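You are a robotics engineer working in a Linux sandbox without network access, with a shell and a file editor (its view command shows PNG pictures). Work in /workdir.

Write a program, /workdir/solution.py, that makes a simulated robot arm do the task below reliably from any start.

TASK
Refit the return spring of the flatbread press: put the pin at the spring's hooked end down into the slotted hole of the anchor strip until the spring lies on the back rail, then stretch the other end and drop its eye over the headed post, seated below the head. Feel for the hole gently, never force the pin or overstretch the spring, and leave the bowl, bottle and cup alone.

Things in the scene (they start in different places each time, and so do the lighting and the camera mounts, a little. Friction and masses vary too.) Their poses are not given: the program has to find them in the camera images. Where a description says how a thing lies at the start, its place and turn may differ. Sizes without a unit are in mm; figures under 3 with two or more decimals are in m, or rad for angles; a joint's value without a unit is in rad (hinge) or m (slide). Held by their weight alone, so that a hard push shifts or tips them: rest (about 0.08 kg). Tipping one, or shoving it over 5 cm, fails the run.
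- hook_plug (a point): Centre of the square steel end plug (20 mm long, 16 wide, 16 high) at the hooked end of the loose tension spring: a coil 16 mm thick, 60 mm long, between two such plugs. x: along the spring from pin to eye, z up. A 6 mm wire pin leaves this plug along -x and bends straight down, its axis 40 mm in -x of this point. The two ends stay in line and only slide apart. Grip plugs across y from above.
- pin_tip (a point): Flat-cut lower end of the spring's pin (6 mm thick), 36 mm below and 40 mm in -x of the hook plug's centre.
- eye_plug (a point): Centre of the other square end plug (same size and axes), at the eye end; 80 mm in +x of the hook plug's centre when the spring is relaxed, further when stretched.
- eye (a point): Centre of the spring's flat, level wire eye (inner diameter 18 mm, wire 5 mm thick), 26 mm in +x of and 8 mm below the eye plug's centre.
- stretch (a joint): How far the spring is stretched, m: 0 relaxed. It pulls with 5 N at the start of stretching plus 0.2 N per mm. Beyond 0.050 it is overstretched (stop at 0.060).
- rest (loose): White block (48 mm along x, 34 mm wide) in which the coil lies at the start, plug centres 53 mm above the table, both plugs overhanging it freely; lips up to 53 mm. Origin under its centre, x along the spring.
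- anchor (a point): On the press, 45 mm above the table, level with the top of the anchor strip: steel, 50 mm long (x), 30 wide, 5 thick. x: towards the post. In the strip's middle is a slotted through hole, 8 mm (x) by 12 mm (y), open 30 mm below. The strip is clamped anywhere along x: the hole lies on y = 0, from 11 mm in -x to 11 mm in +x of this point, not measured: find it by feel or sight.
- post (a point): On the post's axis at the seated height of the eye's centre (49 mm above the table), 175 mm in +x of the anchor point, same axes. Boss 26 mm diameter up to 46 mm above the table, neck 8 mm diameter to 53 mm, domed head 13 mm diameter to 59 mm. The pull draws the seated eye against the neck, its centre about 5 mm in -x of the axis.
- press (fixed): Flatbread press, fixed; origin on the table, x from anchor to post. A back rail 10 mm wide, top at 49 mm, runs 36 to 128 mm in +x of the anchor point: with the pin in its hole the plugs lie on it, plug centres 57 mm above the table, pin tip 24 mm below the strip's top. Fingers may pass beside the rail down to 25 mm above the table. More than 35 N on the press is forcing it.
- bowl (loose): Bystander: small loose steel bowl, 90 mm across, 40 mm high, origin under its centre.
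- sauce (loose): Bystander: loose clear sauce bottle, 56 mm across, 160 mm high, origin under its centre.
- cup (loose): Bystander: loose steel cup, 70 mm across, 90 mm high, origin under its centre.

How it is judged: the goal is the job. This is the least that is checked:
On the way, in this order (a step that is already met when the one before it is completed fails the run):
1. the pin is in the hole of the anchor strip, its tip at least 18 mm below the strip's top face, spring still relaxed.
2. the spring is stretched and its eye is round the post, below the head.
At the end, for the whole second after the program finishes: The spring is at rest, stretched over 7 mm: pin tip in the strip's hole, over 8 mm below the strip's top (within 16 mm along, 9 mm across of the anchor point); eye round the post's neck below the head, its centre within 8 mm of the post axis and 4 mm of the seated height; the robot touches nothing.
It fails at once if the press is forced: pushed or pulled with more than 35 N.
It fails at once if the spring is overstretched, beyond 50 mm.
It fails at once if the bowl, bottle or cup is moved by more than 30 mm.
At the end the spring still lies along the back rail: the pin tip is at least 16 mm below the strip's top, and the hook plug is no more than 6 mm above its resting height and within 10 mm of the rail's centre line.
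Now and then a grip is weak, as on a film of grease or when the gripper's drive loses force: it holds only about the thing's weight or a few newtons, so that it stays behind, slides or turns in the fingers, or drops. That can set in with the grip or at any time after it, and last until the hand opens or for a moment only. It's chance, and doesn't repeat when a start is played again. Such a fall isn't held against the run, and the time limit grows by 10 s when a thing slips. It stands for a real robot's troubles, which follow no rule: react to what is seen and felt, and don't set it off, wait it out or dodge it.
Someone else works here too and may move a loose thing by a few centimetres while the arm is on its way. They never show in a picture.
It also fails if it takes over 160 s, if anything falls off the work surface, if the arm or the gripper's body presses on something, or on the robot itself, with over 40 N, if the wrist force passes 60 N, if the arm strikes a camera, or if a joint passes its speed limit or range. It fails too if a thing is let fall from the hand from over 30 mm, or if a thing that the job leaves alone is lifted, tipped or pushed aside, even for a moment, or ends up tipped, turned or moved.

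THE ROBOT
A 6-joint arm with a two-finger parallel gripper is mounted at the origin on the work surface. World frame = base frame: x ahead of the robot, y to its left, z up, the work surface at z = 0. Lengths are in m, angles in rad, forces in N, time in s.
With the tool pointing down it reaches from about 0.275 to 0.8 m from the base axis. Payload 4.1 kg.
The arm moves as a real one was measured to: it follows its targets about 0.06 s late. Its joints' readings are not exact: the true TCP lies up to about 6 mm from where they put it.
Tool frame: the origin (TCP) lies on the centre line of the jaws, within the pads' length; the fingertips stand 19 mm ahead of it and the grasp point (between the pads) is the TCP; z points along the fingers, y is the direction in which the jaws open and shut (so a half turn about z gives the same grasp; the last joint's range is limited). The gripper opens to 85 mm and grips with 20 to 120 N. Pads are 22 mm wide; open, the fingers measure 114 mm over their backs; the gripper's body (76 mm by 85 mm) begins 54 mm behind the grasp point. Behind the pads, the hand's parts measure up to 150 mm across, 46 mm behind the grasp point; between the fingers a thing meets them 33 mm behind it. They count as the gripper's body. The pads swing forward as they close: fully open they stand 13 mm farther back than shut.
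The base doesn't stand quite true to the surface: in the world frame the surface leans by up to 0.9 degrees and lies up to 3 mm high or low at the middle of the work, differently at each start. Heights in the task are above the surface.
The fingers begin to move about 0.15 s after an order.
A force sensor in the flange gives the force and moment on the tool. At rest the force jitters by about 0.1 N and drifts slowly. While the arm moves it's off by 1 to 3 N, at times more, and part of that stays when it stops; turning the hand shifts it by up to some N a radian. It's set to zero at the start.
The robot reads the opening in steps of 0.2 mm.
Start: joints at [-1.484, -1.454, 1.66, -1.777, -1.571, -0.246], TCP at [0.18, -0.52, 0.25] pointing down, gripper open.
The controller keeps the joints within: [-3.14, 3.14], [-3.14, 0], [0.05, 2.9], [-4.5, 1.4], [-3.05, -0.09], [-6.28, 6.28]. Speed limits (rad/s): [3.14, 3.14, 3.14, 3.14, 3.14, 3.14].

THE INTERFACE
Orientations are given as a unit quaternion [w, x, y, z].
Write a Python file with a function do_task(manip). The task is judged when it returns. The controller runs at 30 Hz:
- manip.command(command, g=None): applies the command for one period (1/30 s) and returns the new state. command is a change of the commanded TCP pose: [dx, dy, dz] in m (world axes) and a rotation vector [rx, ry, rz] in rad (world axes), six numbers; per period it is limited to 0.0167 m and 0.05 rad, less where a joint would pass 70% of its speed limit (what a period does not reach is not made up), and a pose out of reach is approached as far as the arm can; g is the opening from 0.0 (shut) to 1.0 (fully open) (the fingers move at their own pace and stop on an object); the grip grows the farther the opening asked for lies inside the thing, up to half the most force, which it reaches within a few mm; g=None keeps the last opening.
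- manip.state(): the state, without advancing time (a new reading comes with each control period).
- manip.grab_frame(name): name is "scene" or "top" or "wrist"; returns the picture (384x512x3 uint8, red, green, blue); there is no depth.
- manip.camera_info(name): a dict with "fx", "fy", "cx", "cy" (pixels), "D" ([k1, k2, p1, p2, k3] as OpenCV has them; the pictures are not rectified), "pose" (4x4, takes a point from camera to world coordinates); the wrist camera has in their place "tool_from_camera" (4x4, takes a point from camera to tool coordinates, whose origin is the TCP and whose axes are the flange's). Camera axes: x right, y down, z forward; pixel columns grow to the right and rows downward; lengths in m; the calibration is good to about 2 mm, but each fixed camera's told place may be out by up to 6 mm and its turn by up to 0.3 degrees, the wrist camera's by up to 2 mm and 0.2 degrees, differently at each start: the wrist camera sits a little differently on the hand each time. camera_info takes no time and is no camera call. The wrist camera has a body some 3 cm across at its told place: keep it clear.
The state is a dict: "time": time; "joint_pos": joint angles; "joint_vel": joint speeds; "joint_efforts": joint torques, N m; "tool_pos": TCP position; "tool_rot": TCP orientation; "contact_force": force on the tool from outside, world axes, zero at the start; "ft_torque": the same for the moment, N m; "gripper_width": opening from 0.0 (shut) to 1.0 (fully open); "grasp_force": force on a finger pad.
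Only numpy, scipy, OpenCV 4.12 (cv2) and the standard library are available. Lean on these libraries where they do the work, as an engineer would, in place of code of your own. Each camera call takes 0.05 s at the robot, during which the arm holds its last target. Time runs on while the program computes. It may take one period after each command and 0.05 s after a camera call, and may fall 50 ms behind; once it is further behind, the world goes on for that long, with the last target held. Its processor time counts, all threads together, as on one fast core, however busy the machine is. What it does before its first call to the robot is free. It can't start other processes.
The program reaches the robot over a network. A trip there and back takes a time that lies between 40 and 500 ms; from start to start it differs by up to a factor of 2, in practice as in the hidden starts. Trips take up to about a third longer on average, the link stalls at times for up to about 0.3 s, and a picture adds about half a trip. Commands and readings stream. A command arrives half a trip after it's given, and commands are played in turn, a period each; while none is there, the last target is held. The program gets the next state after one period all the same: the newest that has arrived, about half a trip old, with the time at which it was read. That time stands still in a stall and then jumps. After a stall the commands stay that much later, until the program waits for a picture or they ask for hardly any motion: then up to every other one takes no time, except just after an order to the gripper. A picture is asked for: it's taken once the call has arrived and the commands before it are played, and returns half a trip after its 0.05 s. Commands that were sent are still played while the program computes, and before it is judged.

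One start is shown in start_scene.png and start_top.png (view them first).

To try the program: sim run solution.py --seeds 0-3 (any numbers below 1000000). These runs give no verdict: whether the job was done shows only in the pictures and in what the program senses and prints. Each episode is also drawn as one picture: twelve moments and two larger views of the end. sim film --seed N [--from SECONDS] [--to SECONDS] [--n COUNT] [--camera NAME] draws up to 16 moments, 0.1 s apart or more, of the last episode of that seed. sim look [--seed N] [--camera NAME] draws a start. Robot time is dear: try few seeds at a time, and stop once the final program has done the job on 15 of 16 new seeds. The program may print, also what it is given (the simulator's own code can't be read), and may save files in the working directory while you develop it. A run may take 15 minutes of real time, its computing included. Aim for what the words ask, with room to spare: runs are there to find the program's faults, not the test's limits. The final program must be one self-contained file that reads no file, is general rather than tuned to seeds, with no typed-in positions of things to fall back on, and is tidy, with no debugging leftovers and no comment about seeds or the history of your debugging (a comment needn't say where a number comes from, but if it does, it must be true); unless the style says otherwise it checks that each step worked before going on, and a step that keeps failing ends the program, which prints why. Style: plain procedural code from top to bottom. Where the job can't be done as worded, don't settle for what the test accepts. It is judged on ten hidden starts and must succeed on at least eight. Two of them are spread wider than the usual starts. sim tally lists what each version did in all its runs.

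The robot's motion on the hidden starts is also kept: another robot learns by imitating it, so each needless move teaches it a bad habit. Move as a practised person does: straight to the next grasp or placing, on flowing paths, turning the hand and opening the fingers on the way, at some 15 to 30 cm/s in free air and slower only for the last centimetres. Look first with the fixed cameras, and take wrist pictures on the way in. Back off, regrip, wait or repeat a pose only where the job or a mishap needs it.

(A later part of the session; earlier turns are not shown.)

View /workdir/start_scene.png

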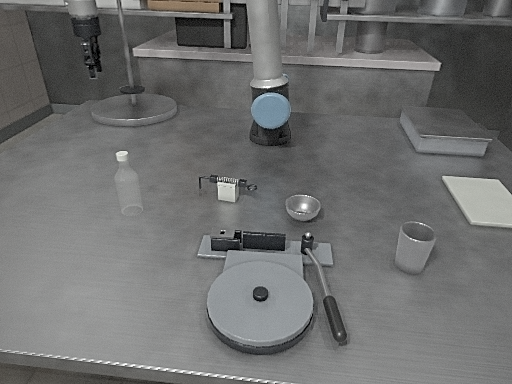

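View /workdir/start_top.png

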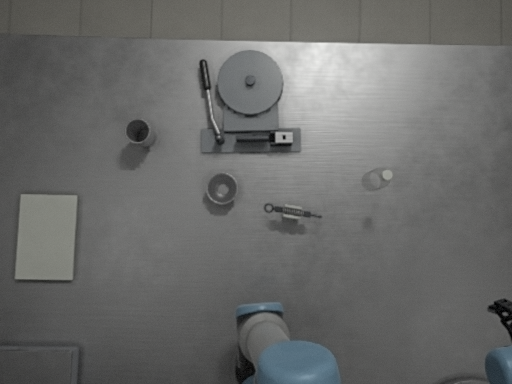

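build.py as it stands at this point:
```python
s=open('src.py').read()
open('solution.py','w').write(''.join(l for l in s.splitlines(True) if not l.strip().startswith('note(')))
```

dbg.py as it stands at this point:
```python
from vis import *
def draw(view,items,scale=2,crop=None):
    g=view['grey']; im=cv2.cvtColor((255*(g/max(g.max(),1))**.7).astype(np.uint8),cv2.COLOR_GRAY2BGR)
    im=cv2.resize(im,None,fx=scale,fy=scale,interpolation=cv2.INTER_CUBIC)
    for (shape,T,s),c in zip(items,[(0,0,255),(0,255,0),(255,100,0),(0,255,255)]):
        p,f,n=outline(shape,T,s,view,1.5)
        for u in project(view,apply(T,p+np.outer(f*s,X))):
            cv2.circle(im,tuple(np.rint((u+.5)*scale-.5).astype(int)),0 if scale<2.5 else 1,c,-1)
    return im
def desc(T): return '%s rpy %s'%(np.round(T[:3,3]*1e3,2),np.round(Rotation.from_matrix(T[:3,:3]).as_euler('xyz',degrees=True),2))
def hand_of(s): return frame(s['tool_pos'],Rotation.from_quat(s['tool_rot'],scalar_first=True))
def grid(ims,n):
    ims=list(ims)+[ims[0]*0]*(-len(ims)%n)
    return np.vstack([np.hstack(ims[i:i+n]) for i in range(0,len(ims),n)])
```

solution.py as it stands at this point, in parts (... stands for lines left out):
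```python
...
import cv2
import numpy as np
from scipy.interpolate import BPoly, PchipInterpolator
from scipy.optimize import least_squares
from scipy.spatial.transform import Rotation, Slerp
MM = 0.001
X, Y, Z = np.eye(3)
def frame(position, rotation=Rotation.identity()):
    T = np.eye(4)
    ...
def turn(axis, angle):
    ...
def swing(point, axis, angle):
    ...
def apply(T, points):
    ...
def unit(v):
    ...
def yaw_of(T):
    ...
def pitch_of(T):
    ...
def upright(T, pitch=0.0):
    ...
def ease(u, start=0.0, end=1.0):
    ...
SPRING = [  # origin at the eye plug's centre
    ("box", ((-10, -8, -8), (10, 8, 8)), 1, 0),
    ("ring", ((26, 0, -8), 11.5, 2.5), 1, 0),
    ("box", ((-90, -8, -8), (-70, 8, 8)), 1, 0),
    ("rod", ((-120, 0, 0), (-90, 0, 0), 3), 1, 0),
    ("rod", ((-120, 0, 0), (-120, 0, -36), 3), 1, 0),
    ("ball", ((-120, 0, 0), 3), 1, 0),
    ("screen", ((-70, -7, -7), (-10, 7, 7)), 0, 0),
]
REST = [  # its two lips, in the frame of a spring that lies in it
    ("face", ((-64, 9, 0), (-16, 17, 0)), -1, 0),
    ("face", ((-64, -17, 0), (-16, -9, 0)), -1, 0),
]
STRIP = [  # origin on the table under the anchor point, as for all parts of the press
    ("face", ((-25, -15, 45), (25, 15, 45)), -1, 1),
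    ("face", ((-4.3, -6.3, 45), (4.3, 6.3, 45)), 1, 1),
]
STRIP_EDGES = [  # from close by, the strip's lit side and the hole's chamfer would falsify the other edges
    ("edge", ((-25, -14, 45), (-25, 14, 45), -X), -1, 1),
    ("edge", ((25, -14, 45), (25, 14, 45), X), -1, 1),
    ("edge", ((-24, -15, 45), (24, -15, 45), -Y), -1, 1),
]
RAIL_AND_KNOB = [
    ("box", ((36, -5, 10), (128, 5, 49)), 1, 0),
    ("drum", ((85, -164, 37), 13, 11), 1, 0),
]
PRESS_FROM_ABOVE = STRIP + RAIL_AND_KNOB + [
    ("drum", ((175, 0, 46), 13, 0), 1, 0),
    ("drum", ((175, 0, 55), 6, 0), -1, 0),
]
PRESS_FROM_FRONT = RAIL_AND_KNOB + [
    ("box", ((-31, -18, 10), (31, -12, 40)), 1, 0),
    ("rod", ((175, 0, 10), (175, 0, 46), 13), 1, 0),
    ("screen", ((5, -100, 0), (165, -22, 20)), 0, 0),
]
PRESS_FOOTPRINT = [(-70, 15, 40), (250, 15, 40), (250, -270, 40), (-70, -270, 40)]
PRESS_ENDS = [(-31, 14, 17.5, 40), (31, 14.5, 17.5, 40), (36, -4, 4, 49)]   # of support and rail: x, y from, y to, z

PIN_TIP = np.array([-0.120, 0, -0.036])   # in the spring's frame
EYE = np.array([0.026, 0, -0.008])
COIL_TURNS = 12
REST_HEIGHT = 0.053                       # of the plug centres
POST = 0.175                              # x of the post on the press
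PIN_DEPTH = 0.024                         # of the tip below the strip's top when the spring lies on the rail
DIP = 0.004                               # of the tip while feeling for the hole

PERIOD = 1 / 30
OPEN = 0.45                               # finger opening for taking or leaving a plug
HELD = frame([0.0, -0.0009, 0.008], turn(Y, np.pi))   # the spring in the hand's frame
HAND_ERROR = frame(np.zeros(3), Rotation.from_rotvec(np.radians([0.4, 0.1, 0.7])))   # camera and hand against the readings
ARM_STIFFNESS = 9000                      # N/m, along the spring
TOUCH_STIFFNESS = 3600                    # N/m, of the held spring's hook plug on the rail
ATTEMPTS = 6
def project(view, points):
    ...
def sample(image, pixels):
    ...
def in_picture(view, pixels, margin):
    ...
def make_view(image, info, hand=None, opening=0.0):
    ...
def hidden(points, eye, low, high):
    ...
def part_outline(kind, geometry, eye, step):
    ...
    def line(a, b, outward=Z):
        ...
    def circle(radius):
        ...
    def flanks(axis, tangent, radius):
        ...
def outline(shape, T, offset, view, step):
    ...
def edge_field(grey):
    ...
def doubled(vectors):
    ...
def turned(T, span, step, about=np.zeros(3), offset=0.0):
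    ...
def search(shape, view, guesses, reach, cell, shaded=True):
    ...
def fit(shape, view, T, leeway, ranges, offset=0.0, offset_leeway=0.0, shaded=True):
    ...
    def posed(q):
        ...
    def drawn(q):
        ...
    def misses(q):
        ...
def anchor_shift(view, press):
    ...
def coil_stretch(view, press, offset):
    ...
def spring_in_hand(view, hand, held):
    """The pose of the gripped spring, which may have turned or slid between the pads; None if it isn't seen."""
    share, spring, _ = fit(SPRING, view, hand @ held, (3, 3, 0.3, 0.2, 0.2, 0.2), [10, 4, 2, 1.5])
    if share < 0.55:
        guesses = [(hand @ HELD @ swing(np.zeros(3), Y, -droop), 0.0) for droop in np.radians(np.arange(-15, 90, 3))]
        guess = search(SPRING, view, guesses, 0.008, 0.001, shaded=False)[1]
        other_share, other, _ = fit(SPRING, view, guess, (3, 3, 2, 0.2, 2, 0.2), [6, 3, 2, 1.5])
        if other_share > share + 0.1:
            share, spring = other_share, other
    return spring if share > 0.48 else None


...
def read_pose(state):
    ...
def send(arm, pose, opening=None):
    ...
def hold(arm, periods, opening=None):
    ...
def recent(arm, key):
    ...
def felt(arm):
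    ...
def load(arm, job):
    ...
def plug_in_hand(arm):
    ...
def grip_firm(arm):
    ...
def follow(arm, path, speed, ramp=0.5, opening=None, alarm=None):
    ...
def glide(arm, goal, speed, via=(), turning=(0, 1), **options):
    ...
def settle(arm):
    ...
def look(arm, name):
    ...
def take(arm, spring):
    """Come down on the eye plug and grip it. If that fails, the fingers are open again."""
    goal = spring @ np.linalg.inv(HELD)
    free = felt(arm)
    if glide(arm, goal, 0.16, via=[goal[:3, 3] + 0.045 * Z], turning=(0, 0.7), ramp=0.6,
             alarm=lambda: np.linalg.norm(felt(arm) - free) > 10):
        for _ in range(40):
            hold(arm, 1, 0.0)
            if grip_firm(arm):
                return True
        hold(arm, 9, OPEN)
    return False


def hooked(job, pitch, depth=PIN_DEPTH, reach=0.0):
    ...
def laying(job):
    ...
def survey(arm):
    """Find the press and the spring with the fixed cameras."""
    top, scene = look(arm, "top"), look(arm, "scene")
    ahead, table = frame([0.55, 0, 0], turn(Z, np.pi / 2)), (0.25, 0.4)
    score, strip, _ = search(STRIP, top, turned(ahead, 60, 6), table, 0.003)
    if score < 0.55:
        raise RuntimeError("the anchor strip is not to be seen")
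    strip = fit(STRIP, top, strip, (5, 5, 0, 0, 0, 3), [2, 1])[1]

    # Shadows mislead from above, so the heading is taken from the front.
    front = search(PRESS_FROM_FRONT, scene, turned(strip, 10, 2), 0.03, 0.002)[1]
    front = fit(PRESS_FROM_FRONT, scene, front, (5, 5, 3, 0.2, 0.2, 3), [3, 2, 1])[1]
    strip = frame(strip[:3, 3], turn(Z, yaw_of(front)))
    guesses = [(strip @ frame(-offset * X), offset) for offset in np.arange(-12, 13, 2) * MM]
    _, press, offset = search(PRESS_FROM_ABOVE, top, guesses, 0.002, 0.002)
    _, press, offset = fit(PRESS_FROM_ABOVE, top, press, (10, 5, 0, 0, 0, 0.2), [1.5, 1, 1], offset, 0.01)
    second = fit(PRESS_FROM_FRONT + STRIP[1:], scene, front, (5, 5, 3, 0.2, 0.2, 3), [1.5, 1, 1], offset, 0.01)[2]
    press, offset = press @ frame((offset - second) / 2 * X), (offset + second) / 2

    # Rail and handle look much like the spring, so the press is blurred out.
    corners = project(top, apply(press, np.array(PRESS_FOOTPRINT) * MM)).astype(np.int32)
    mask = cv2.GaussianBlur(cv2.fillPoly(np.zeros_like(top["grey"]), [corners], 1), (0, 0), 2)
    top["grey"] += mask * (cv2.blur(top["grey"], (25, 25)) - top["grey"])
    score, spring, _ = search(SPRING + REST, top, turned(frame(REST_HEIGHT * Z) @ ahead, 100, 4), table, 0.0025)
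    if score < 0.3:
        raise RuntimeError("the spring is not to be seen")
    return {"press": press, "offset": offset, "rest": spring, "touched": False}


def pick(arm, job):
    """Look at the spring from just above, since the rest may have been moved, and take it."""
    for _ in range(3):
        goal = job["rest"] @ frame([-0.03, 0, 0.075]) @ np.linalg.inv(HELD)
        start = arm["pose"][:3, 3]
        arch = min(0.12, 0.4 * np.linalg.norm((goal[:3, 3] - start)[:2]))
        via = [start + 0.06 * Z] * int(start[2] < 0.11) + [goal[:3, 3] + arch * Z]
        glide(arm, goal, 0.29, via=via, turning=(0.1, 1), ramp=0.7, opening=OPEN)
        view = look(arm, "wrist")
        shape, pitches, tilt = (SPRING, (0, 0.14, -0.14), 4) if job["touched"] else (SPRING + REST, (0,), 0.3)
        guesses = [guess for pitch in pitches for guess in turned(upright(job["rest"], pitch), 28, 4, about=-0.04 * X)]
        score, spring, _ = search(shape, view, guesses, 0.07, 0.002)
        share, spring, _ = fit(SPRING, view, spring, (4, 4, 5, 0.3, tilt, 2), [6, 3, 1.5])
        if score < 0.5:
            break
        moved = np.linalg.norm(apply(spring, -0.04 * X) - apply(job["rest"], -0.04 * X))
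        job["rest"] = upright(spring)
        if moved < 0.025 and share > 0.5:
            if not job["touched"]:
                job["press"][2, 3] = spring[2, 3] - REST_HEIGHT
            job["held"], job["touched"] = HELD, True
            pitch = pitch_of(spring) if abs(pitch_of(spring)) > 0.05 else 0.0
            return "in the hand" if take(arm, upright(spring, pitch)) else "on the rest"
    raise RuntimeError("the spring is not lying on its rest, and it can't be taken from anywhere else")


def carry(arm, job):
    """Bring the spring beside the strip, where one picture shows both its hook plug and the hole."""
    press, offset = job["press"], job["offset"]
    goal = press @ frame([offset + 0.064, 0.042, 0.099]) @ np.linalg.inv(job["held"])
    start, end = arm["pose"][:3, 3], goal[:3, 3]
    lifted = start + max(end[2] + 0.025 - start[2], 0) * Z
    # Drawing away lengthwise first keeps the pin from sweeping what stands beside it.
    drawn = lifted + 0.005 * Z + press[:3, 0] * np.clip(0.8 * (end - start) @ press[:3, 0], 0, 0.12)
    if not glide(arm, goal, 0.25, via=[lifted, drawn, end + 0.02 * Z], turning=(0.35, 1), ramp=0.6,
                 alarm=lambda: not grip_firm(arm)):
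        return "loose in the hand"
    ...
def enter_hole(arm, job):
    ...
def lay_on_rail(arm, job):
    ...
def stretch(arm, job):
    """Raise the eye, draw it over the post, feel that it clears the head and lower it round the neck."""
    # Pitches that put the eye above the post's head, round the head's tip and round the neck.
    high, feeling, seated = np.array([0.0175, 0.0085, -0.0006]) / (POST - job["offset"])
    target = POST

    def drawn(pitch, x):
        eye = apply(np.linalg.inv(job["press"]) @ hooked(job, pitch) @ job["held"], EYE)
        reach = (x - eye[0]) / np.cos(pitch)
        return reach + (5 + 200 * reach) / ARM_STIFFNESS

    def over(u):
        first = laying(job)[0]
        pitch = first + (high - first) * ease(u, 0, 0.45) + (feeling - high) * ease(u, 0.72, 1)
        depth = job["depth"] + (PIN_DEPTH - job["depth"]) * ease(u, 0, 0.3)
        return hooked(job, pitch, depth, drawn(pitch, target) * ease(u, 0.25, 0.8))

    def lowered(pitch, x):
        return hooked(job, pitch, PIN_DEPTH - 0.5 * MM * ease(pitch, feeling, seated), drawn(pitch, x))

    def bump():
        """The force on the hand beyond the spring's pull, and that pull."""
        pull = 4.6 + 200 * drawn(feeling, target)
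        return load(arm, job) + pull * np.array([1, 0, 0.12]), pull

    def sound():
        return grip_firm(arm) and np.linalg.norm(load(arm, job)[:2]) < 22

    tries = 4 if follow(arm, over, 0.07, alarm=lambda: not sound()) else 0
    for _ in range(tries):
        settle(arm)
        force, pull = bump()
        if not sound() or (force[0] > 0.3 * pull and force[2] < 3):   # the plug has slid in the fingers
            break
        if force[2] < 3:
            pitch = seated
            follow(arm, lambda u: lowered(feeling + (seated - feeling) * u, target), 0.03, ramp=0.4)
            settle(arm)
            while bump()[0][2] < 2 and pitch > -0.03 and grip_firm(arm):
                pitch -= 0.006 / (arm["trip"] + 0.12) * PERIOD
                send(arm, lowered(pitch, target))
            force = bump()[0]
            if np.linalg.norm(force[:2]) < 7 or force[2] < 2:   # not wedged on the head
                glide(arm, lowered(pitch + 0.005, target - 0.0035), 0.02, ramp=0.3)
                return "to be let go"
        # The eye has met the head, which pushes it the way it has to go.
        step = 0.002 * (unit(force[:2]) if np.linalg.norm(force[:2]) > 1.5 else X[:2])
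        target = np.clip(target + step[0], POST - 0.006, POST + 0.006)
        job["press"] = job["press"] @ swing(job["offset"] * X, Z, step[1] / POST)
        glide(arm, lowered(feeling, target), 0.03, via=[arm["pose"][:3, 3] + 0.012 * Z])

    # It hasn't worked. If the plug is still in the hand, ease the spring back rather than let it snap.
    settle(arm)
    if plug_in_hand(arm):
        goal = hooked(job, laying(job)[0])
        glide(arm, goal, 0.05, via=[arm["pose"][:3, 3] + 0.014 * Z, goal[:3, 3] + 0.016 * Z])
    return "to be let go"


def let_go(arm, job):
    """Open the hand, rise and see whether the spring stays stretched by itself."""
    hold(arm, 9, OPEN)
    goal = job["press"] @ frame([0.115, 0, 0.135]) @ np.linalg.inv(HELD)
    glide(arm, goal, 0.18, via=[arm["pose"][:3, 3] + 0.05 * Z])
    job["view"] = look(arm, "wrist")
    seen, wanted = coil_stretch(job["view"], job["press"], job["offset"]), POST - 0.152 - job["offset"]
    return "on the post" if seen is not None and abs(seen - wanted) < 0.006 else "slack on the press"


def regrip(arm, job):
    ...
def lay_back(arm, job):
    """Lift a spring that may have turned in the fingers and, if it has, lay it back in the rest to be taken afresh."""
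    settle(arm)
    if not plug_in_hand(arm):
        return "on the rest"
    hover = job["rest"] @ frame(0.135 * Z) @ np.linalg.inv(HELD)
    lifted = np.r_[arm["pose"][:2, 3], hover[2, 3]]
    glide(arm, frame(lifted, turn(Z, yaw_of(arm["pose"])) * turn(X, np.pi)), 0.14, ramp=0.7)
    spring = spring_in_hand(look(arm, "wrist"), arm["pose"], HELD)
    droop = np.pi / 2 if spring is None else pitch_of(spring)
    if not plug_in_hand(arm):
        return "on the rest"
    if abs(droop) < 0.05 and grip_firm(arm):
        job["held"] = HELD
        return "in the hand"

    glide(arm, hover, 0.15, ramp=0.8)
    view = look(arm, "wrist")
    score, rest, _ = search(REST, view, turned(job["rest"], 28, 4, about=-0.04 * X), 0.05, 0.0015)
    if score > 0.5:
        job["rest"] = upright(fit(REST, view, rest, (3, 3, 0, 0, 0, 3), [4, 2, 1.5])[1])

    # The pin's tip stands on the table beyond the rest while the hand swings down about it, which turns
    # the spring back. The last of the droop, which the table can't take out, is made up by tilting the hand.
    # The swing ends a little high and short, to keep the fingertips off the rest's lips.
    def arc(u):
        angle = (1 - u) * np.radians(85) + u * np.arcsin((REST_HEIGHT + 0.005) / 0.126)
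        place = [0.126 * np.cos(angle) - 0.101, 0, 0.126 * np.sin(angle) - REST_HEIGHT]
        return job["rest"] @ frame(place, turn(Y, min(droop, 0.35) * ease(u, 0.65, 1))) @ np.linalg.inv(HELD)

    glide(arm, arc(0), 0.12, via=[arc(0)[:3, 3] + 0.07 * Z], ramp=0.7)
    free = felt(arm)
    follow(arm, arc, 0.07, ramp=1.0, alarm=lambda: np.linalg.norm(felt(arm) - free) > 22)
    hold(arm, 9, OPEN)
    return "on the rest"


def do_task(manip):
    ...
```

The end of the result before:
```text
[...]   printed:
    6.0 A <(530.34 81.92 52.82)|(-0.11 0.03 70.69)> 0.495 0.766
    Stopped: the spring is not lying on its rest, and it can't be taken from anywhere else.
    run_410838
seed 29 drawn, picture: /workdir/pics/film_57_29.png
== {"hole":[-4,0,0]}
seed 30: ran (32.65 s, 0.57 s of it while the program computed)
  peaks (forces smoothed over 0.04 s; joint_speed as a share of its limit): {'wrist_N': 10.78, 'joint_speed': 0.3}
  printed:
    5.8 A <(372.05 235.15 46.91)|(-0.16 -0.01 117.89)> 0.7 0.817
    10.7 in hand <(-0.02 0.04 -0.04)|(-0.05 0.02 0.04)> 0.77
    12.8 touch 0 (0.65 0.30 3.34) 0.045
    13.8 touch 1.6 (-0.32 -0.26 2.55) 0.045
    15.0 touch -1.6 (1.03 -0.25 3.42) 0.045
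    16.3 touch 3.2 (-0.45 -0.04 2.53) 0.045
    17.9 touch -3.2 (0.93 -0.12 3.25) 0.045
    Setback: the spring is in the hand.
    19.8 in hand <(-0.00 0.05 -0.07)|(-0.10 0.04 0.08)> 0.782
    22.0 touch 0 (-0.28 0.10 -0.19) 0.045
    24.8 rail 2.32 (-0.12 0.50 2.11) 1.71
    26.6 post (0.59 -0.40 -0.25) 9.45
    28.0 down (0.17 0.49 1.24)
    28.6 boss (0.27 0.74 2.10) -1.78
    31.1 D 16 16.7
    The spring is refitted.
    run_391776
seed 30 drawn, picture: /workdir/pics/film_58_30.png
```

```bash
cd /workdir; python build.py; cat > t15.py <<'E'
from solution import *
import pickle,glob,os
from dbg import grid,draw
R=[]
for f in sorted(glob.glob('d/run_*.pkl'),key=os.path.getmtime):
    pics,log,notes=pickle.load(open(f,'rb')); N={a[0]:a[1:] for _,a in notes}; I={a[0]:i for i,a in notes}
    if 'post' not in N or 'ends' not in N or f[6:12] in ('430751','375224'): continue
    P,off=N['C press'][0],N['C press'][1]/1e3
    held=N['post'][3] if 'C held' in N else HELD@N['in hand'][0]
    L=[s for s,_,_ in log[I['rail']:I['post']]]
    x=np.array([apply(np.linalg.inv(P)@read_pose(s)@held,np.array([-.12,0,-.012]))[0]-off for s in L])*1e3
    F=np.array([-(P[:3,:3].T@(s['contact_force']-log[I['touch']][0]['contact_force']))[0] for s in L])
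    k=np.argmax(F>2.5); r=np.interp(2.5,F[k-1:k+1],x[k-1:k+1]); R.append(r); print(f[6:12],'%.2f'%r,x[k-2:k+2].round(1),F[k-2:k+2].round(1))
print(np.mean(R),np.std(R))
pics,log,notes=pickle.load(open('d/run_410838.pkl','rb')); N={a[0]:a[1:] for _,a in notes}
p=pics[2]; v=make_view(p[0],p[2],read_pose(p[1]),p[1]['gripper_width'])
cv2.imwrite('d/m0.png',draw(v,[(SPRING+REST,N['A'][0],0)],2))
E
python t15.py
```

View /workdir/d/m0.png

```text
392176 0.67 [0.1 0.5 1.2 2.3] [-0.3  1.3  5.9  5.9]
414923 1.24 [0.3 0.8 1.9 3.3] [-0.3 -0.   6.   6.4]
394362 0.79 [0.1 0.5 1.7 2. ] [0.8 1.4 6.3 5.8]
396723 1.05 [0.1 0.8 1.8 3.3] [0.3 1.3 6.3 5.6]
408861 1.52 [0.7 1.5 1.6 1.9] [0.4 1.9 4.5 6.1]
384453 1.35 [0.2 1.  1.9 3.3] [0.3 0.4 6.  6.1]
414385 0.53 [0.1 0.3 1.  2. ] [0.  0.5 6.1 6.5]
422721 0.93 [0.3 0.9 1.3 1.3] [1.1 1.9 5.9 5.9]
377597 1.13 [0.2 0.8 1.8 3.7] [0.3 1.1 5.6 6.5]
399249 0.90 [0.1 0.5 1.5 2.4] [0.3 0.6 5.2 6. ]
388172 2.09 [0.6 0.6 4.7 6.2] [0.6 0.6 5.9 6.4]
403699 0.67 [0.  0.5 1.7 2.7] [0.6 1.7 6.5 6.6]
376115 0.70 [0.  0.1 1.6 2.9] [0.  0.6 5.4 5.9]
388551 1.16 [0.8 0.8 1.8 3.2] [0.6 0.6 5.9 6. ]
390362 0.82 [0.1 0.4 1.6 3.1] [0.2 0.6 6.3 5.7]
415733 1.42 [0.3 1.1 2.3 3.8] [-0.2  0.9  6.3  6.3]
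397663 0.64 [0.1 0.5 2.1 3.8] [1.3 2.2 7.  6. ]
367910 1.55 [0.2 1.1 3.  4.9] [0.9 1.3 6.7 7.2]
371373 0.61 [0.1 0.5 1.4 2.9] [0.6 1.8 6.6 6.6]
391776 2.01 [ 0.7  1.9  3.4 10. ] [1.4 2.3 6.2 5.7]
1.0891780681373597 0.4427214779011327
```

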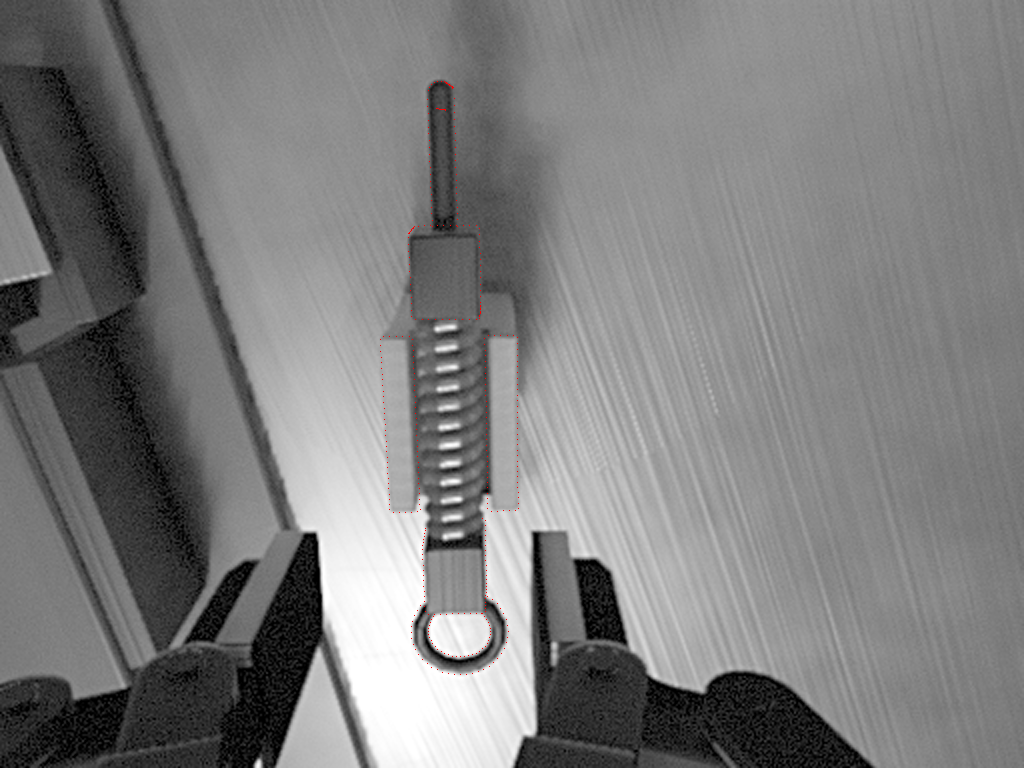

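```bash
cd /workdir; python - <<'E'
s=open('src.py').read()
def rep(a,b):
    global s
    assert s.count(a)==1,(s.count(a),a)
    s=s.replace(a,b)
def between(a,b,new):
    global s
    i=s.index(a); j=s.index(b,i); s=s[:i]+new+s[j:]
between("def pick(","\n\ndef carry",'''def pick(arm, job):
    """Look at the spring from just above, since the rest may have been moved, and take it."""
    # A spring that has been handled before may lie anywhere along its rest, and tilted.
    shape, pitches, tilt = (SPRING, (0, 0.14, -0.14), 4) if job["handled"] else (SPRING + REST, (0,), 0.3)
    height, misses = 0.075, 0
    while misses < 3:
        goal = job["rest"] @ frame([-0.03, 0, height]) @ np.linalg.inv(HELD)
        start, end = arm["pose"][:3, 3], goal[:3, 3]
        via = [end + min(0.12, 0.4 * np.linalg.norm((end - start)[:2])) * Z]
        if start[2] < 0.11:
            via.insert(0, start + 0.06 * Z)
        glide(arm, goal, 0.29, via=via, turning=(0.1, 1), ramp=0.7, opening=OPEN)
        view = look(arm, "wrist")
        guesses = [guess for pitch in pitches for guess in turned(upright(job["rest"], pitch), 28, 4, about=COIL)]
        score, spring, _ = search(shape, view, guesses, 0.07, 0.002)
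        share, spring, _ = fit(SPRING, view, spring, (4, 4, 5, 0.3, tilt, 2), [6, 3, 1.5])
        note("A", spring, score, share)
        if score < 0.3 or share < 0.52:
            height, misses = height + 0.04, misses + 1
            continue
        moved = np.linalg.norm(apply(spring, COIL) - apply(job["rest"], COIL))
        job["rest"] = upright(spring)
        if moved > 0.025 and misses < 2:   # seen only askew: look again from over it
            height, misses = 0.075, misses + 1
            continue
        if not job["handled"]:
            job["press"][2, 3] = spring[2, 3] - REST_HEIGHT
        job["held"], job["handled"] = HELD, True
        pitch = pitch_of(spring) if abs(pitch_of(spring)) > 0.05 else 0.0
        return "in the hand" if take(arm, upright(spring, pitch)) else "on the rest"
    raise RuntimeError("the spring is not lying on its rest, and it can't be taken from anywhere else")
''')
rep('"touched": False','"handled": False')
rep("about=-0.04 * X","about=COIL")
rep("COIL_TURNS = 12","COIL = np.array([-0.040, 0, 0])\nCOIL_TURNS = 12")
rep("share > 0.48 else None","share > 0.42 else None")
rep("target - 0.0035","target - 0.004")
s=s.replace("hold(arm, 9, OPEN)","hold(arm, 10, OPEN)")
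rep('''    if plug_in_hand(arm):
        goal = hooked''','''    if plug_in_hand(arm):
        if tries and load(arm, job)[0] > -2:   # no pull at all: the pin isn't in its hole
            return "loose in the hand"
        goal = hooked''')
open('src.py','w').write(s)
E
python build.py; sed -n '/^# -* the things/,/^# -* seeing/p;/^def spring_in_hand/,$p' solution.py
```

```text
# ---------------------------------------------------------------- the things and the robot

# A shape is a list of parts (kind, geometry, shade, slides). Shade is +1 for a part darker than what
# lies round it and -1 for a lighter one. A part that slides moves along x with the strip's offset.
# A screen has no outline of its own but hides what is behind it.
SPRING = [  # origin at the eye plug's centre
    ("box", ((-10, -8, -8), (10, 8, 8)), 1, 0),
    ("ring", ((26, 0, -8), 11.5, 2.5), 1, 0),
    ("box", ((-90, -8, -8), (-70, 8, 8)), 1, 0),
    ("rod", ((-120, 0, 0), (-90, 0, 0), 3), 1, 0),
    ("rod", ((-120, 0, 0), (-120, 0, -36), 3), 1, 0),
    ("ball", ((-120, 0, 0), 3), 1, 0),
    ("screen", ((-70, -7, -7), (-10, 7, 7)), 0, 0),
]
REST = [  # its two lips, in the frame of a spring that lies in it
    ("face", ((-64, 9, 0), (-16, 17, 0)), -1, 0),
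    ("face", ((-64, -17, 0), (-16, -9, 0)), -1, 0),
]
STRIP = [  # origin on the table under the anchor point, as for all parts of the press
    ("face", ((-25, -15, 45), (25, 15, 45)), -1, 1),
    ("face", ((-4.3, -6.3, 45), (4.3, 6.3, 45)), 1, 1),
]
STRIP_EDGES = [  # from close by, the strip's lit side and the hole's chamfer would falsify the other edges
    ("edge", ((-25, -14, 45), (-25, 14, 45), -X), -1, 1),
    ("edge", ((25, -14, 45), (25, 14, 45), X), -1, 1),
    ("edge", ((-24, -15, 45), (24, -15, 45), -Y), -1, 1),
]
RAIL_AND_KNOB = [
    ("box", ((36, -5, 10), (128, 5, 49)), 1, 0),
    ("drum", ((85, -164, 37), 13, 11), 1, 0),
]
PRESS_FROM_ABOVE = STRIP + RAIL_AND_KNOB + [
    ("drum", ((175, 0, 46), 13, 0), 1, 0),
    ("drum", ((175, 0, 55), 6, 0), -1, 0),
]
PRESS_FROM_FRONT = RAIL_AND_KNOB + [
    ("box", ((-31, -18, 10), (31, -12, 40)), 1, 0),
    ("rod", ((175, 0, 10), (175, 0, 46), 13), 1, 0),
    ("screen", ((5, -100, 0), (165, -22, 20)), 0, 0),
]
PRESS_FOOTPRINT = [(-70, 15, 40), (250, 15, 40), (250, -270, 40), (-70, -270, 40)]
PRESS_ENDS = [(-31, 14, 17.5, 40), (31, 14.5, 17.5, 40), (36, -4, 4, 49)]   # of support and rail: x, y from, y to, z

PIN_TIP = np.array([-0.120, 0, -0.036])   # in the spring's frame
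EYE = np.array([0.026, 0, -0.008])
COIL = np.array([-0.040, 0, 0])
COIL_TURNS = 12
REST_HEIGHT = 0.053                       # of the plug centres
POST = 0.175                              # x of the post on the press
PIN_DEPTH = 0.024                         # of the tip below the strip's top when the spring lies on the rail
DIP = 0.004                               # of the tip while feeling for the hole

PERIOD = 1 / 30
OPEN = 0.45                               # finger opening for taking or leaving a plug
HELD = frame([0.0, -0.0009, 0.008], turn(Y, np.pi))   # the spring in the hand's frame
HAND_ERROR = frame(np.zeros(3), Rotation.from_rotvec(np.radians([0.4, 0.1, 0.7])))   # camera and hand against the readings
ARM_STIFFNESS = 9000                      # N/m, along the spring
TOUCH_STIFFNESS = 3600                    # N/m, of the held spring's hook plug on the rail
ATTEMPTS = 6


# ---------------------------------------------------------------- seeing
def spring_in_hand(view, hand, held):
    """The pose of the gripped spring, which may have turned or slid between the pads; None if it isn't seen."""
    share, spring, _ = fit(SPRING, view, hand @ held, (3, 3, 0.3, 0.2, 0.2, 0.2), [10, 4, 2, 1.5])
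    if share < 0.55:
        guesses = [(hand @ HELD @ swing(np.zeros(3), Y, -droop), 0.0) for droop in np.radians(np.arange(-15, 90, 3))]
        guess = search(SPRING, view, guesses, 0.008, 0.001, shaded=False)[1]
        other_share, other, _ = fit(SPRING, view, guess, (3, 3, 2, 0.2, 2, 0.2), [6, 3, 2, 1.5])
        if other_share > share + 0.1:
            share, spring = other_share, other
    return spring if share > 0.42 else None


# ---------------------------------------------------------------- moving and feeling

def read_pose(state):
    return frame(state["tool_pos"], Rotation.from_quat(state["tool_rot"], scalar_first=True)) @ HAND_ERROR


def send(arm, pose, opening=None):
    spin = Rotation.from_matrix(pose[:3, :3] @ arm["pose"][:3, :3].T).as_rotvec()
    state = arm["manip"].command(np.r_[pose[:3, 3] - arm["pose"][:3, 3], spin], opening)
    arm["pose"] = pose
    if state["time"] > arm["states"][-1]["time"]:
        arm["states"].append(state)


def hold(arm, periods, opening=None):
    for _ in range(periods):
        send(arm, arm["pose"], opening)


def recent(arm, key):
    return np.array([state[key] for state in arm["states"][-3:]])


def felt(arm):
    return recent(arm, "contact_force").mean(axis=0)


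def load(arm, job):
    """The force on the hand beyond the spring's weight, in the press's axes."""
    return job["press"][:3, :3].T @ (felt(arm) - job["tare"])


def plug_in_hand(arm):
    return 0.011 < arm["states"][-1]["gripper_width"] * 0.085 < 0.019


def grip_firm(arm):
    return plug_in_hand(arm) and recent(arm, "grasp_force").max() > 15


def follow(arm, path, speed, ramp=0.5, opening=None, alarm=None):
    """Run along path(0..1), easing in and out over ramp seconds. If alarm() comes true, brake and return False."""
    u = np.linspace(0, 1, 41)
    poses = np.array([path(v) for v in u])
    moves = np.linalg.norm(np.diff(poses[:, :3, 3], axis=0), axis=1)
    turns = Rotation.from_matrix(poses[1:, :3, :3] @ poses[:-1, :3, :3].transpose(0, 2, 1)).magnitude()
    length = np.r_[0, np.cumsum(np.hypot(moves, 0.25 * turns) + 1e-9)]
    progress = PchipInterpolator(length / length[-1], u)
    pace = np.convolve(np.ones(int(length[-1] / speed / PERIOD) + 1), np.hanning(int(ramp / PERIOD) + 2)[1:-1])
    done = 0.0
    for step in pace / pace.sum():
        if alarm and alarm():
            for share in (0.75, 0.5, 0.25):
                done = min(done + share * step, 1)
                send(arm, path(progress(done)))
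            return False
        done = min(done + step, 1)
        send(arm, path(progress(done)), opening)
    return True


def glide(arm, goal, speed, via=(), turning=(0, 1), **options):
    """Move to the goal pose on a Bezier curve whose control points are via, turning over the given part of it."""
    curve = BPoly(np.array([arm["pose"][:3, 3], *via, goal[:3, 3]])[:, None], [0, 1])
    spin = Slerp([0, 1], Rotation.from_matrix([arm["pose"][:3, :3], goal[:3, :3]]))
    return follow(arm, lambda u: frame(curve(u), spin(ease(u, *turning))), speed, **options)


def settle(arm):
    """Hold until the readings, which come a network trip late, have caught up with the last command."""
    due = arm["states"][-1]["time"] + arm["trip"]
    for _ in range(45):
        places = recent(arm, "tool_pos")
        near = np.linalg.norm(places[-1] - arm["pose"][:3, 3]) < 0.0005 + np.linalg.norm(felt(arm)) / 7000
        if arm["states"][-1]["time"] >= due and near and np.ptp(places, axis=0).max() < 0.00015:
            return
        hold(arm, 1)


def look(arm, name):
    manip = arm["manip"]
    hold(arm, 2 if name == "wrist" else 0)
    asked = manip.state()["time"]
    image = manip.grab_frame(name)
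    state = manip.state()
    arm["states"].append(state)
    if asked > 0:
        arm["trip"] = min(arm["trip"], (state["time"] - asked - 0.05) / 1.5)
    if name == "wrist":
        return make_view(image, manip.camera_info(name), read_pose(state), state["gripper_width"])
    return make_view(image, manip.camera_info(name))


def take(arm, spring):
    """Come down on the eye plug and grip it. If that fails, the fingers are open again."""
    goal = spring @ np.linalg.inv(HELD)
    free = felt(arm)
    if glide(arm, goal, 0.16, via=[goal[:3, 3] + 0.045 * Z], turning=(0, 0.7), ramp=0.6,
             alarm=lambda: np.linalg.norm(felt(arm) - free) > 10):
        for _ in range(40):
            hold(arm, 1, 0.0)
            if grip_firm(arm):
                return True
        hold(arm, 10, OPEN)
    return False


def hooked(job, pitch, depth=PIN_DEPTH, reach=0.0):
    """The hand's pose with the pin this deep in the hole, the eye end raised by pitch and drawn out by reach."""
    hole = job["press"] @ frame([job["offset"], 0, 0.043], turn(Y, -pitch))
    return hole @ frame([reach, 0, 0.002 - depth] - PIN_TIP) @ np.linalg.inv(job["held"])


def laying(job):
    """The pitch at which the spring is laid down, and the pin's depth when it then meets the rail.
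    The eye end is kept a little up, so that the hook plug, where the grip yields, touches first;
    and further up if the eye would land on the post's head."""
    lever = max(0.036 - job["offset"], 0.030)
    gap = POST - job["offset"] - 0.159
    pitch = max(0.0036 / (0.110 - lever), (0.0055 + np.sqrt(max(0.009 ** 2 - gap ** 2, 0))) / 0.157)
    return pitch, PIN_DEPTH + pitch * lever


# ---------------------------------------------------------------- the steps; each returns where the spring is

def survey(arm):
    """Find the press and the spring with the fixed cameras."""
    top, scene = look(arm, "top"), look(arm, "scene")
    ahead, table = frame([0.55, 0, 0], turn(Z, np.pi / 2)), (0.25, 0.4)
    score, strip, _ = search(STRIP, top, turned(ahead, 60, 6), table, 0.003)
    if score < 0.55:
        raise RuntimeError("the anchor strip is not to be seen")
    strip = fit(STRIP, top, strip, (5, 5, 0, 0, 0, 3), [2, 1])[1]

    # Shadows mislead from above, so the heading is taken from the front.
    front = search(PRESS_FROM_FRONT, scene, turned(strip, 10, 2), 0.03, 0.002)[1]
    front = fit(PRESS_FROM_FRONT, scene, front, (5, 5, 3, 0.2, 0.2, 3), [3, 2, 1])[1]
    strip = frame(strip[:3, 3], turn(Z, yaw_of(front)))
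    guesses = [(strip @ frame(-offset * X), offset) for offset in np.arange(-12, 13, 2) * MM]
    _, press, offset = search(PRESS_FROM_ABOVE, top, guesses, 0.002, 0.002)
    _, press, offset = fit(PRESS_FROM_ABOVE, top, press, (10, 5, 0, 0, 0, 0.2), [1.5, 1, 1], offset, 0.01)
    second = fit(PRESS_FROM_FRONT + STRIP[1:], scene, front, (5, 5, 3, 0.2, 0.2, 3), [1.5, 1, 1], offset, 0.01)[2]
    press, offset = press @ frame((offset - second) / 2 * X), (offset + second) / 2

    # Rail and handle look much like the spring, so the press is blurred out.
    corners = project(top, apply(press, np.array(PRESS_FOOTPRINT) * MM)).astype(np.int32)
    mask = cv2.GaussianBlur(cv2.fillPoly(np.zeros_like(top["grey"]), [corners], 1), (0, 0), 2)
    top["grey"] += mask * (cv2.blur(top["grey"], (25, 25)) - top["grey"])
    score, spring, _ = search(SPRING + REST, top, turned(frame(REST_HEIGHT * Z) @ ahead, 100, 4), table, 0.0025)
    if score < 0.3:
        raise RuntimeError("the spring is not to be seen")
    return {"press": press, "offset": offset, "rest": spring, "handled": False}


def pick(arm, job):
    """Look at the spring from just above, since the rest may have been moved, and take it."""
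    # A spring that has been handled before may lie anywhere along its rest, and tilted.
    shape, pitches, tilt = (SPRING, (0, 0.14, -0.14), 4) if job["handled"] else (SPRING + REST, (0,), 0.3)
    height, misses = 0.075, 0
    while misses < 3:
        goal = job["rest"] @ frame([-0.03, 0, height]) @ np.linalg.inv(HELD)
        start, end = arm["pose"][:3, 3], goal[:3, 3]
        via = [end + min(0.12, 0.4 * np.linalg.norm((end - start)[:2])) * Z]
        if start[2] < 0.11:
            via.insert(0, start + 0.06 * Z)
        glide(arm, goal, 0.29, via=via, turning=(0.1, 1), ramp=0.7, opening=OPEN)
        view = look(arm, "wrist")
        guesses = [guess for pitch in pitches for guess in turned(upright(job["rest"], pitch), 28, 4, about=COIL)]
        score, spring, _ = search(shape, view, guesses, 0.07, 0.002)
        share, spring, _ = fit(SPRING, view, spring, (4, 4, 5, 0.3, tilt, 2), [6, 3, 1.5])
        if score < 0.3 or share < 0.52:
            height, misses = height + 0.04, misses + 1
            continue
        moved = np.linalg.norm(apply(spring, COIL) - apply(job["rest"], COIL))
        job["rest"] = upright(spring)
        if moved > 0.025 and misses < 2:   # seen only askew: look again from over it
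            height, misses = 0.075, misses + 1
            continue
        if not job["handled"]:
            job["press"][2, 3] = spring[2, 3] - REST_HEIGHT
        job["held"], job["handled"] = HELD, True
        pitch = pitch_of(spring) if abs(pitch_of(spring)) > 0.05 else 0.0
        return "in the hand" if take(arm, upright(spring, pitch)) else "on the rest"
    raise RuntimeError("the spring is not lying on its rest, and it can't be taken from anywhere else")


def carry(arm, job):
    """Bring the spring beside the strip, where one picture shows both its hook plug and the hole."""
    press, offset = job["press"], job["offset"]
    goal = press @ frame([offset + 0.064, 0.042, 0.099]) @ np.linalg.inv(job["held"])
    start, end = arm["pose"][:3, 3], goal[:3, 3]
    lifted = start + max(end[2] + 0.025 - start[2], 0) * Z
    # Drawing away lengthwise first keeps the pin from sweeping what stands beside it.
    drawn = lifted + 0.005 * Z + press[:3, 0] * np.clip(0.8 * (end - start) @ press[:3, 0], 0, 0.12)
    if not glide(arm, goal, 0.25, via=[lifted, drawn, end + 0.02 * Z], turning=(0.35, 1), ramp=0.6,
                 alarm=lambda: not grip_firm(arm)):
        return "loose in the hand"
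    view = look(arm, "wrist")
    spring = spring_in_hand(view, arm["pose"], job["held"])
    if spring is None or not grip_firm(arm) or abs(pitch_of(spring)) > 0.06:
        return "loose in the hand"
    job["held"] = np.linalg.inv(arm["pose"]) @ spring

    view["screens"].append((np.linalg.inv(spring), (-125, -9, -9), (10, 9, 9)))
    score, found, _ = search(STRIP, view, turned(press, 2, 2, offset=offset), 0.025, 0.001)
    share, found, _ = fit(STRIP_EDGES, view, found, (3, 3, 4, 0.2, 0.2, 2), [7, 3, 1.5], offset)
    if score < 0.5 or share < 0.6:
        raise RuntimeError("the anchor strip is not to be seen from the wrist")
    shift = anchor_shift(view, found)
    job["press"] = found @ frame([shift, 0, -0.001])   # the bright strip looks a little nearer than it is
    job["offset"] = offset - shift
    hold(arm, 2)
    job["tare"] = felt(arm)
    return "beside the hole"


def enter_hole(arm, job):
    """Dip the pin's tip into the hole. If it meets the strip instead, slide it along until it drops in."""
    pitch = laying(job)[0]
    goal = hooked(job, pitch, DIP)
    above = goal[:3, 3] + 0.018 * Z
    if not glide(arm, goal, 0.10, via=[above, above, goal[:3, 3] + 0.012 * Z], turning=(0, 0.7), ramp=0.7,
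                 alarm=lambda: not grip_firm(arm) or np.linalg.norm(load(arm, job)) > 8):
        return "loose in the hand"
    for along in (0.0, 0.0016, -0.0016, 0.0032, -0.0032):
        if along:
            glide(arm, hooked(job, pitch, DIP, along), 0.008, ramp=0.3)
        settle(arm)
        if not grip_firm(arm):
            return "loose in the hand"
        if load(arm, job)[2] < 1.3:
            along += np.clip(load(arm, job)[0] / 5000, -0.0015, 0.0015)   # off the wall, if the pin leans on it
            job["press"], job["depth"] = job["press"] @ frame(along * X), DIP
            return "in the hole"
    return "in the hand"


def lay_on_rail(arm, job):
    """Lower the pin, creeping over the last millimetres, until the rail is felt; that fixes the press's height."""
    pitch, contact = laying(job)
    creep = min(0.0017 / (arm["trip"] + 0.12), 0.008)
    speed = 0.0
    while load(arm, job)[2] < 2.0 and job["depth"] < contact + 0.006 and grip_firm(arm):
        braking = np.sqrt(creep ** 2 + 0.16 * max(contact - 0.002 - job["depth"], 0))
        speed = min(speed + 0.2 * PERIOD, 0.045, braking)
        job["depth"] += speed * PERIOD
        send(arm, hooked(job, pitch, job["depth"]))
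    push = load(arm, job)[2]
    behind = recent(arm, "tool_pos")[:, 2].mean() - arm["pose"][2, 3]
    lower = job["depth"] - behind - push / TOUCH_STIFFNESS - contact
    if push < 2.0:
        return "to be let go" if job["depth"] > 0.012 else "loose in the hand"
    if lower < -0.006:
        return "in the hand"
    job["press"], job["depth"] = job["press"] @ frame(-lower * Z), job["depth"] - lower
    return "on the rail"


def stretch(arm, job):
    """Raise the eye, draw it over the post, feel that it clears the head and lower it round the neck."""
    # Pitches that put the eye above the post's head, round the head's tip and round the neck.
    high, feeling, seated = np.array([0.0175, 0.0085, -0.0006]) / (POST - job["offset"])
    target = POST

    def drawn(pitch, x):
        eye = apply(np.linalg.inv(job["press"]) @ hooked(job, pitch) @ job["held"], EYE)
        reach = (x - eye[0]) / np.cos(pitch)
        return reach + (5 + 200 * reach) / ARM_STIFFNESS

    def over(u):
        first = laying(job)[0]
        pitch = first + (high - first) * ease(u, 0, 0.45) + (feeling - high) * ease(u, 0.72, 1)
        depth = job["depth"] + (PIN_DEPTH - job["depth"]) * ease(u, 0, 0.3)
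        return hooked(job, pitch, depth, drawn(pitch, target) * ease(u, 0.25, 0.8))

    def lowered(pitch, x):
        return hooked(job, pitch, PIN_DEPTH - 0.5 * MM * ease(pitch, feeling, seated), drawn(pitch, x))

    def bump():
        """The force on the hand beyond the spring's pull, and that pull."""
        pull = 4.6 + 200 * drawn(feeling, target)
        return load(arm, job) + pull * np.array([1, 0, 0.12]), pull

    def sound():
        return grip_firm(arm) and np.linalg.norm(load(arm, job)[:2]) < 22

    tries = 4 if follow(arm, over, 0.07, alarm=lambda: not sound()) else 0
    for _ in range(tries):
        settle(arm)
        force, pull = bump()
        if not sound() or (force[0] > 0.3 * pull and force[2] < 3):   # the plug has slid in the fingers
            break
        if force[2] < 3:
            pitch = seated
            follow(arm, lambda u: lowered(feeling + (seated - feeling) * u, target), 0.03, ramp=0.4)
            settle(arm)
            while bump()[0][2] < 2 and pitch > -0.03 and grip_firm(arm):
                pitch -= 0.006 / (arm["trip"] + 0.12) * PERIOD
                send(arm, lowered(pitch, target))
            force = bump()[0]
            if np.linalg.norm(force[:2]) < 7 or force[2] < 2:   # not wedged on the head
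                glide(arm, lowered(pitch + 0.005, target - 0.004), 0.02, ramp=0.3)
                return "to be let go"
        # The eye has met the head, which pushes it the way it has to go.
        step = 0.002 * (unit(force[:2]) if np.linalg.norm(force[:2]) > 1.5 else X[:2])
        target = np.clip(target + step[0], POST - 0.006, POST + 0.006)
        job["press"] = job["press"] @ swing(job["offset"] * X, Z, step[1] / POST)
        glide(arm, lowered(feeling, target), 0.03, via=[arm["pose"][:3, 3] + 0.012 * Z])

    # It hasn't worked. If the plug is still in the hand, ease the spring back rather than let it snap.
    settle(arm)
    if plug_in_hand(arm):
        if tries and load(arm, job)[0] > -2:   # no pull at all: the pin isn't in its hole
            return "loose in the hand"
        goal = hooked(job, laying(job)[0])
        glide(arm, goal, 0.05, via=[arm["pose"][:3, 3] + 0.014 * Z, goal[:3, 3] + 0.016 * Z])
    return "to be let go"


def let_go(arm, job):
    """Open the hand, rise and see whether the spring stays stretched by itself."""
    hold(arm, 10, OPEN)
    goal = job["press"] @ frame([0.115, 0, 0.135]) @ np.linalg.inv(HELD)
    glide(arm, goal, 0.18, via=[arm["pose"][:3, 3] + 0.05 * Z])
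    job["view"] = look(arm, "wrist")
    seen, wanted = coil_stretch(job["view"], job["press"], job["offset"]), POST - 0.152 - job["offset"]
    return "on the post" if seen is not None and abs(seen - wanted) < 0.006 else "slack on the press"


def regrip(arm, job):
    """Take the eye plug of a spring that has slipped from the fingers with its pin in the hole."""
    guesses = [guess for pitch in (0, 0.09, -0.09)
               for guess in turned(hooked(job, pitch) @ job["held"], 24, 1.5, about=PIN_TIP)]
    score, spring, _ = search(SPRING, job["view"], guesses, 0.004, 0.001, shaded=False)
    share, spring, _ = fit(SPRING, job["view"], spring, (3, 3, 1, 2, 1, 2), [3, 2, 1.5], shaded=False)
    if score < 0.36 or share < 0.45:
        raise RuntimeError("the spring has slipped and is not lying on the press where it can be taken again")
    job["held"] = HELD
    if not take(arm, upright(spring, pitch_of(spring))):
        return "to be let go"
    job["depth"] = PIN_DEPTH - 0.004
    glide(arm, hooked(job, laying(job)[0], job["depth"]), 0.04, via=[arm["pose"][:3, 3] + 0.006 * Z])
    settle(arm)
    return "in the hole"


def lay_back(arm, job):
    """Lift a spring that may have turned in the fingers and, if it has, lay it back in the rest to be taken afresh."""
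    settle(arm)
    if not plug_in_hand(arm):
        return "on the rest"
    hover = job["rest"] @ frame(0.135 * Z) @ np.linalg.inv(HELD)
    lifted = np.r_[arm["pose"][:2, 3], hover[2, 3]]
    glide(arm, frame(lifted, turn(Z, yaw_of(arm["pose"])) * turn(X, np.pi)), 0.14, ramp=0.7)
    spring = spring_in_hand(look(arm, "wrist"), arm["pose"], HELD)
    droop = np.pi / 2 if spring is None else pitch_of(spring)
    if not plug_in_hand(arm):
        return "on the rest"
    if abs(droop) < 0.05 and grip_firm(arm):
        job["held"] = HELD
        return "in the hand"

    glide(arm, hover, 0.15, ramp=0.8)
    view = look(arm, "wrist")
    score, rest, _ = search(REST, view, turned(job["rest"], 28, 4, about=COIL), 0.05, 0.0015)
    if score > 0.5:
        job["rest"] = upright(fit(REST, view, rest, (3, 3, 0, 0, 0, 3), [4, 2, 1.5])[1])

    # The pin's tip stands on the table beyond the rest while the hand swings down about it, which turns
    # the spring back. The last of the droop, which the table can't take out, is made up by tilting the hand.
    # The swing ends a little high and short, to keep the fingertips off the rest's lips.
    def arc(u):
        angle = (1 - u) * np.radians(85) + u * np.arcsin((REST_HEIGHT + 0.005) / 0.126)
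        place = [0.126 * np.cos(angle) - 0.101, 0, 0.126 * np.sin(angle) - REST_HEIGHT]
        return job["rest"] @ frame(place, turn(Y, min(droop, 0.35) * ease(u, 0.65, 1))) @ np.linalg.inv(HELD)

    glide(arm, arc(0), 0.12, via=[arc(0)[:3, 3] + 0.07 * Z], ramp=0.7)
    free = felt(arm)
    follow(arm, arc, 0.07, ramp=1.0, alarm=lambda: np.linalg.norm(felt(arm) - free) > 22)
    hold(arm, 10, OPEN)
    return "on the rest"


def do_task(manip):
    cv2.setNumThreads(1)
    arm = {"manip": manip, "states": [manip.state()], "pose": read_pose(manip.state()), "trip": 0.6}
    try:
        job = survey(arm)
        spring = "on the rest"
        for _ in range(ATTEMPTS):
            if spring == "on the rest":
                spring = pick(arm, job)
            if spring == "in the hand":
                spring = carry(arm, job)
            if spring == "beside the hole":
                spring = enter_hole(arm, job)
            if spring == "in the hole":
                spring = lay_on_rail(arm, job)
            if spring == "on the rail":
                spring = stretch(arm, job)
            if spring == "to be let go":
                spring = let_go(arm, job)
            if spring == "on the post":
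                print("The spring is refitted.")
                return
            print(f"Setback: the spring is {spring}.")
            if spring == "loose in the hand":
                spring = lay_back(arm, job)
            elif spring == "slack on the press":
                spring = regrip(arm, job)
        raise RuntimeError(f"the spring is still not fitted after {ATTEMPTS} attempts")
    except RuntimeError as reason:
        print(f"Stopped: {reason}.")
```

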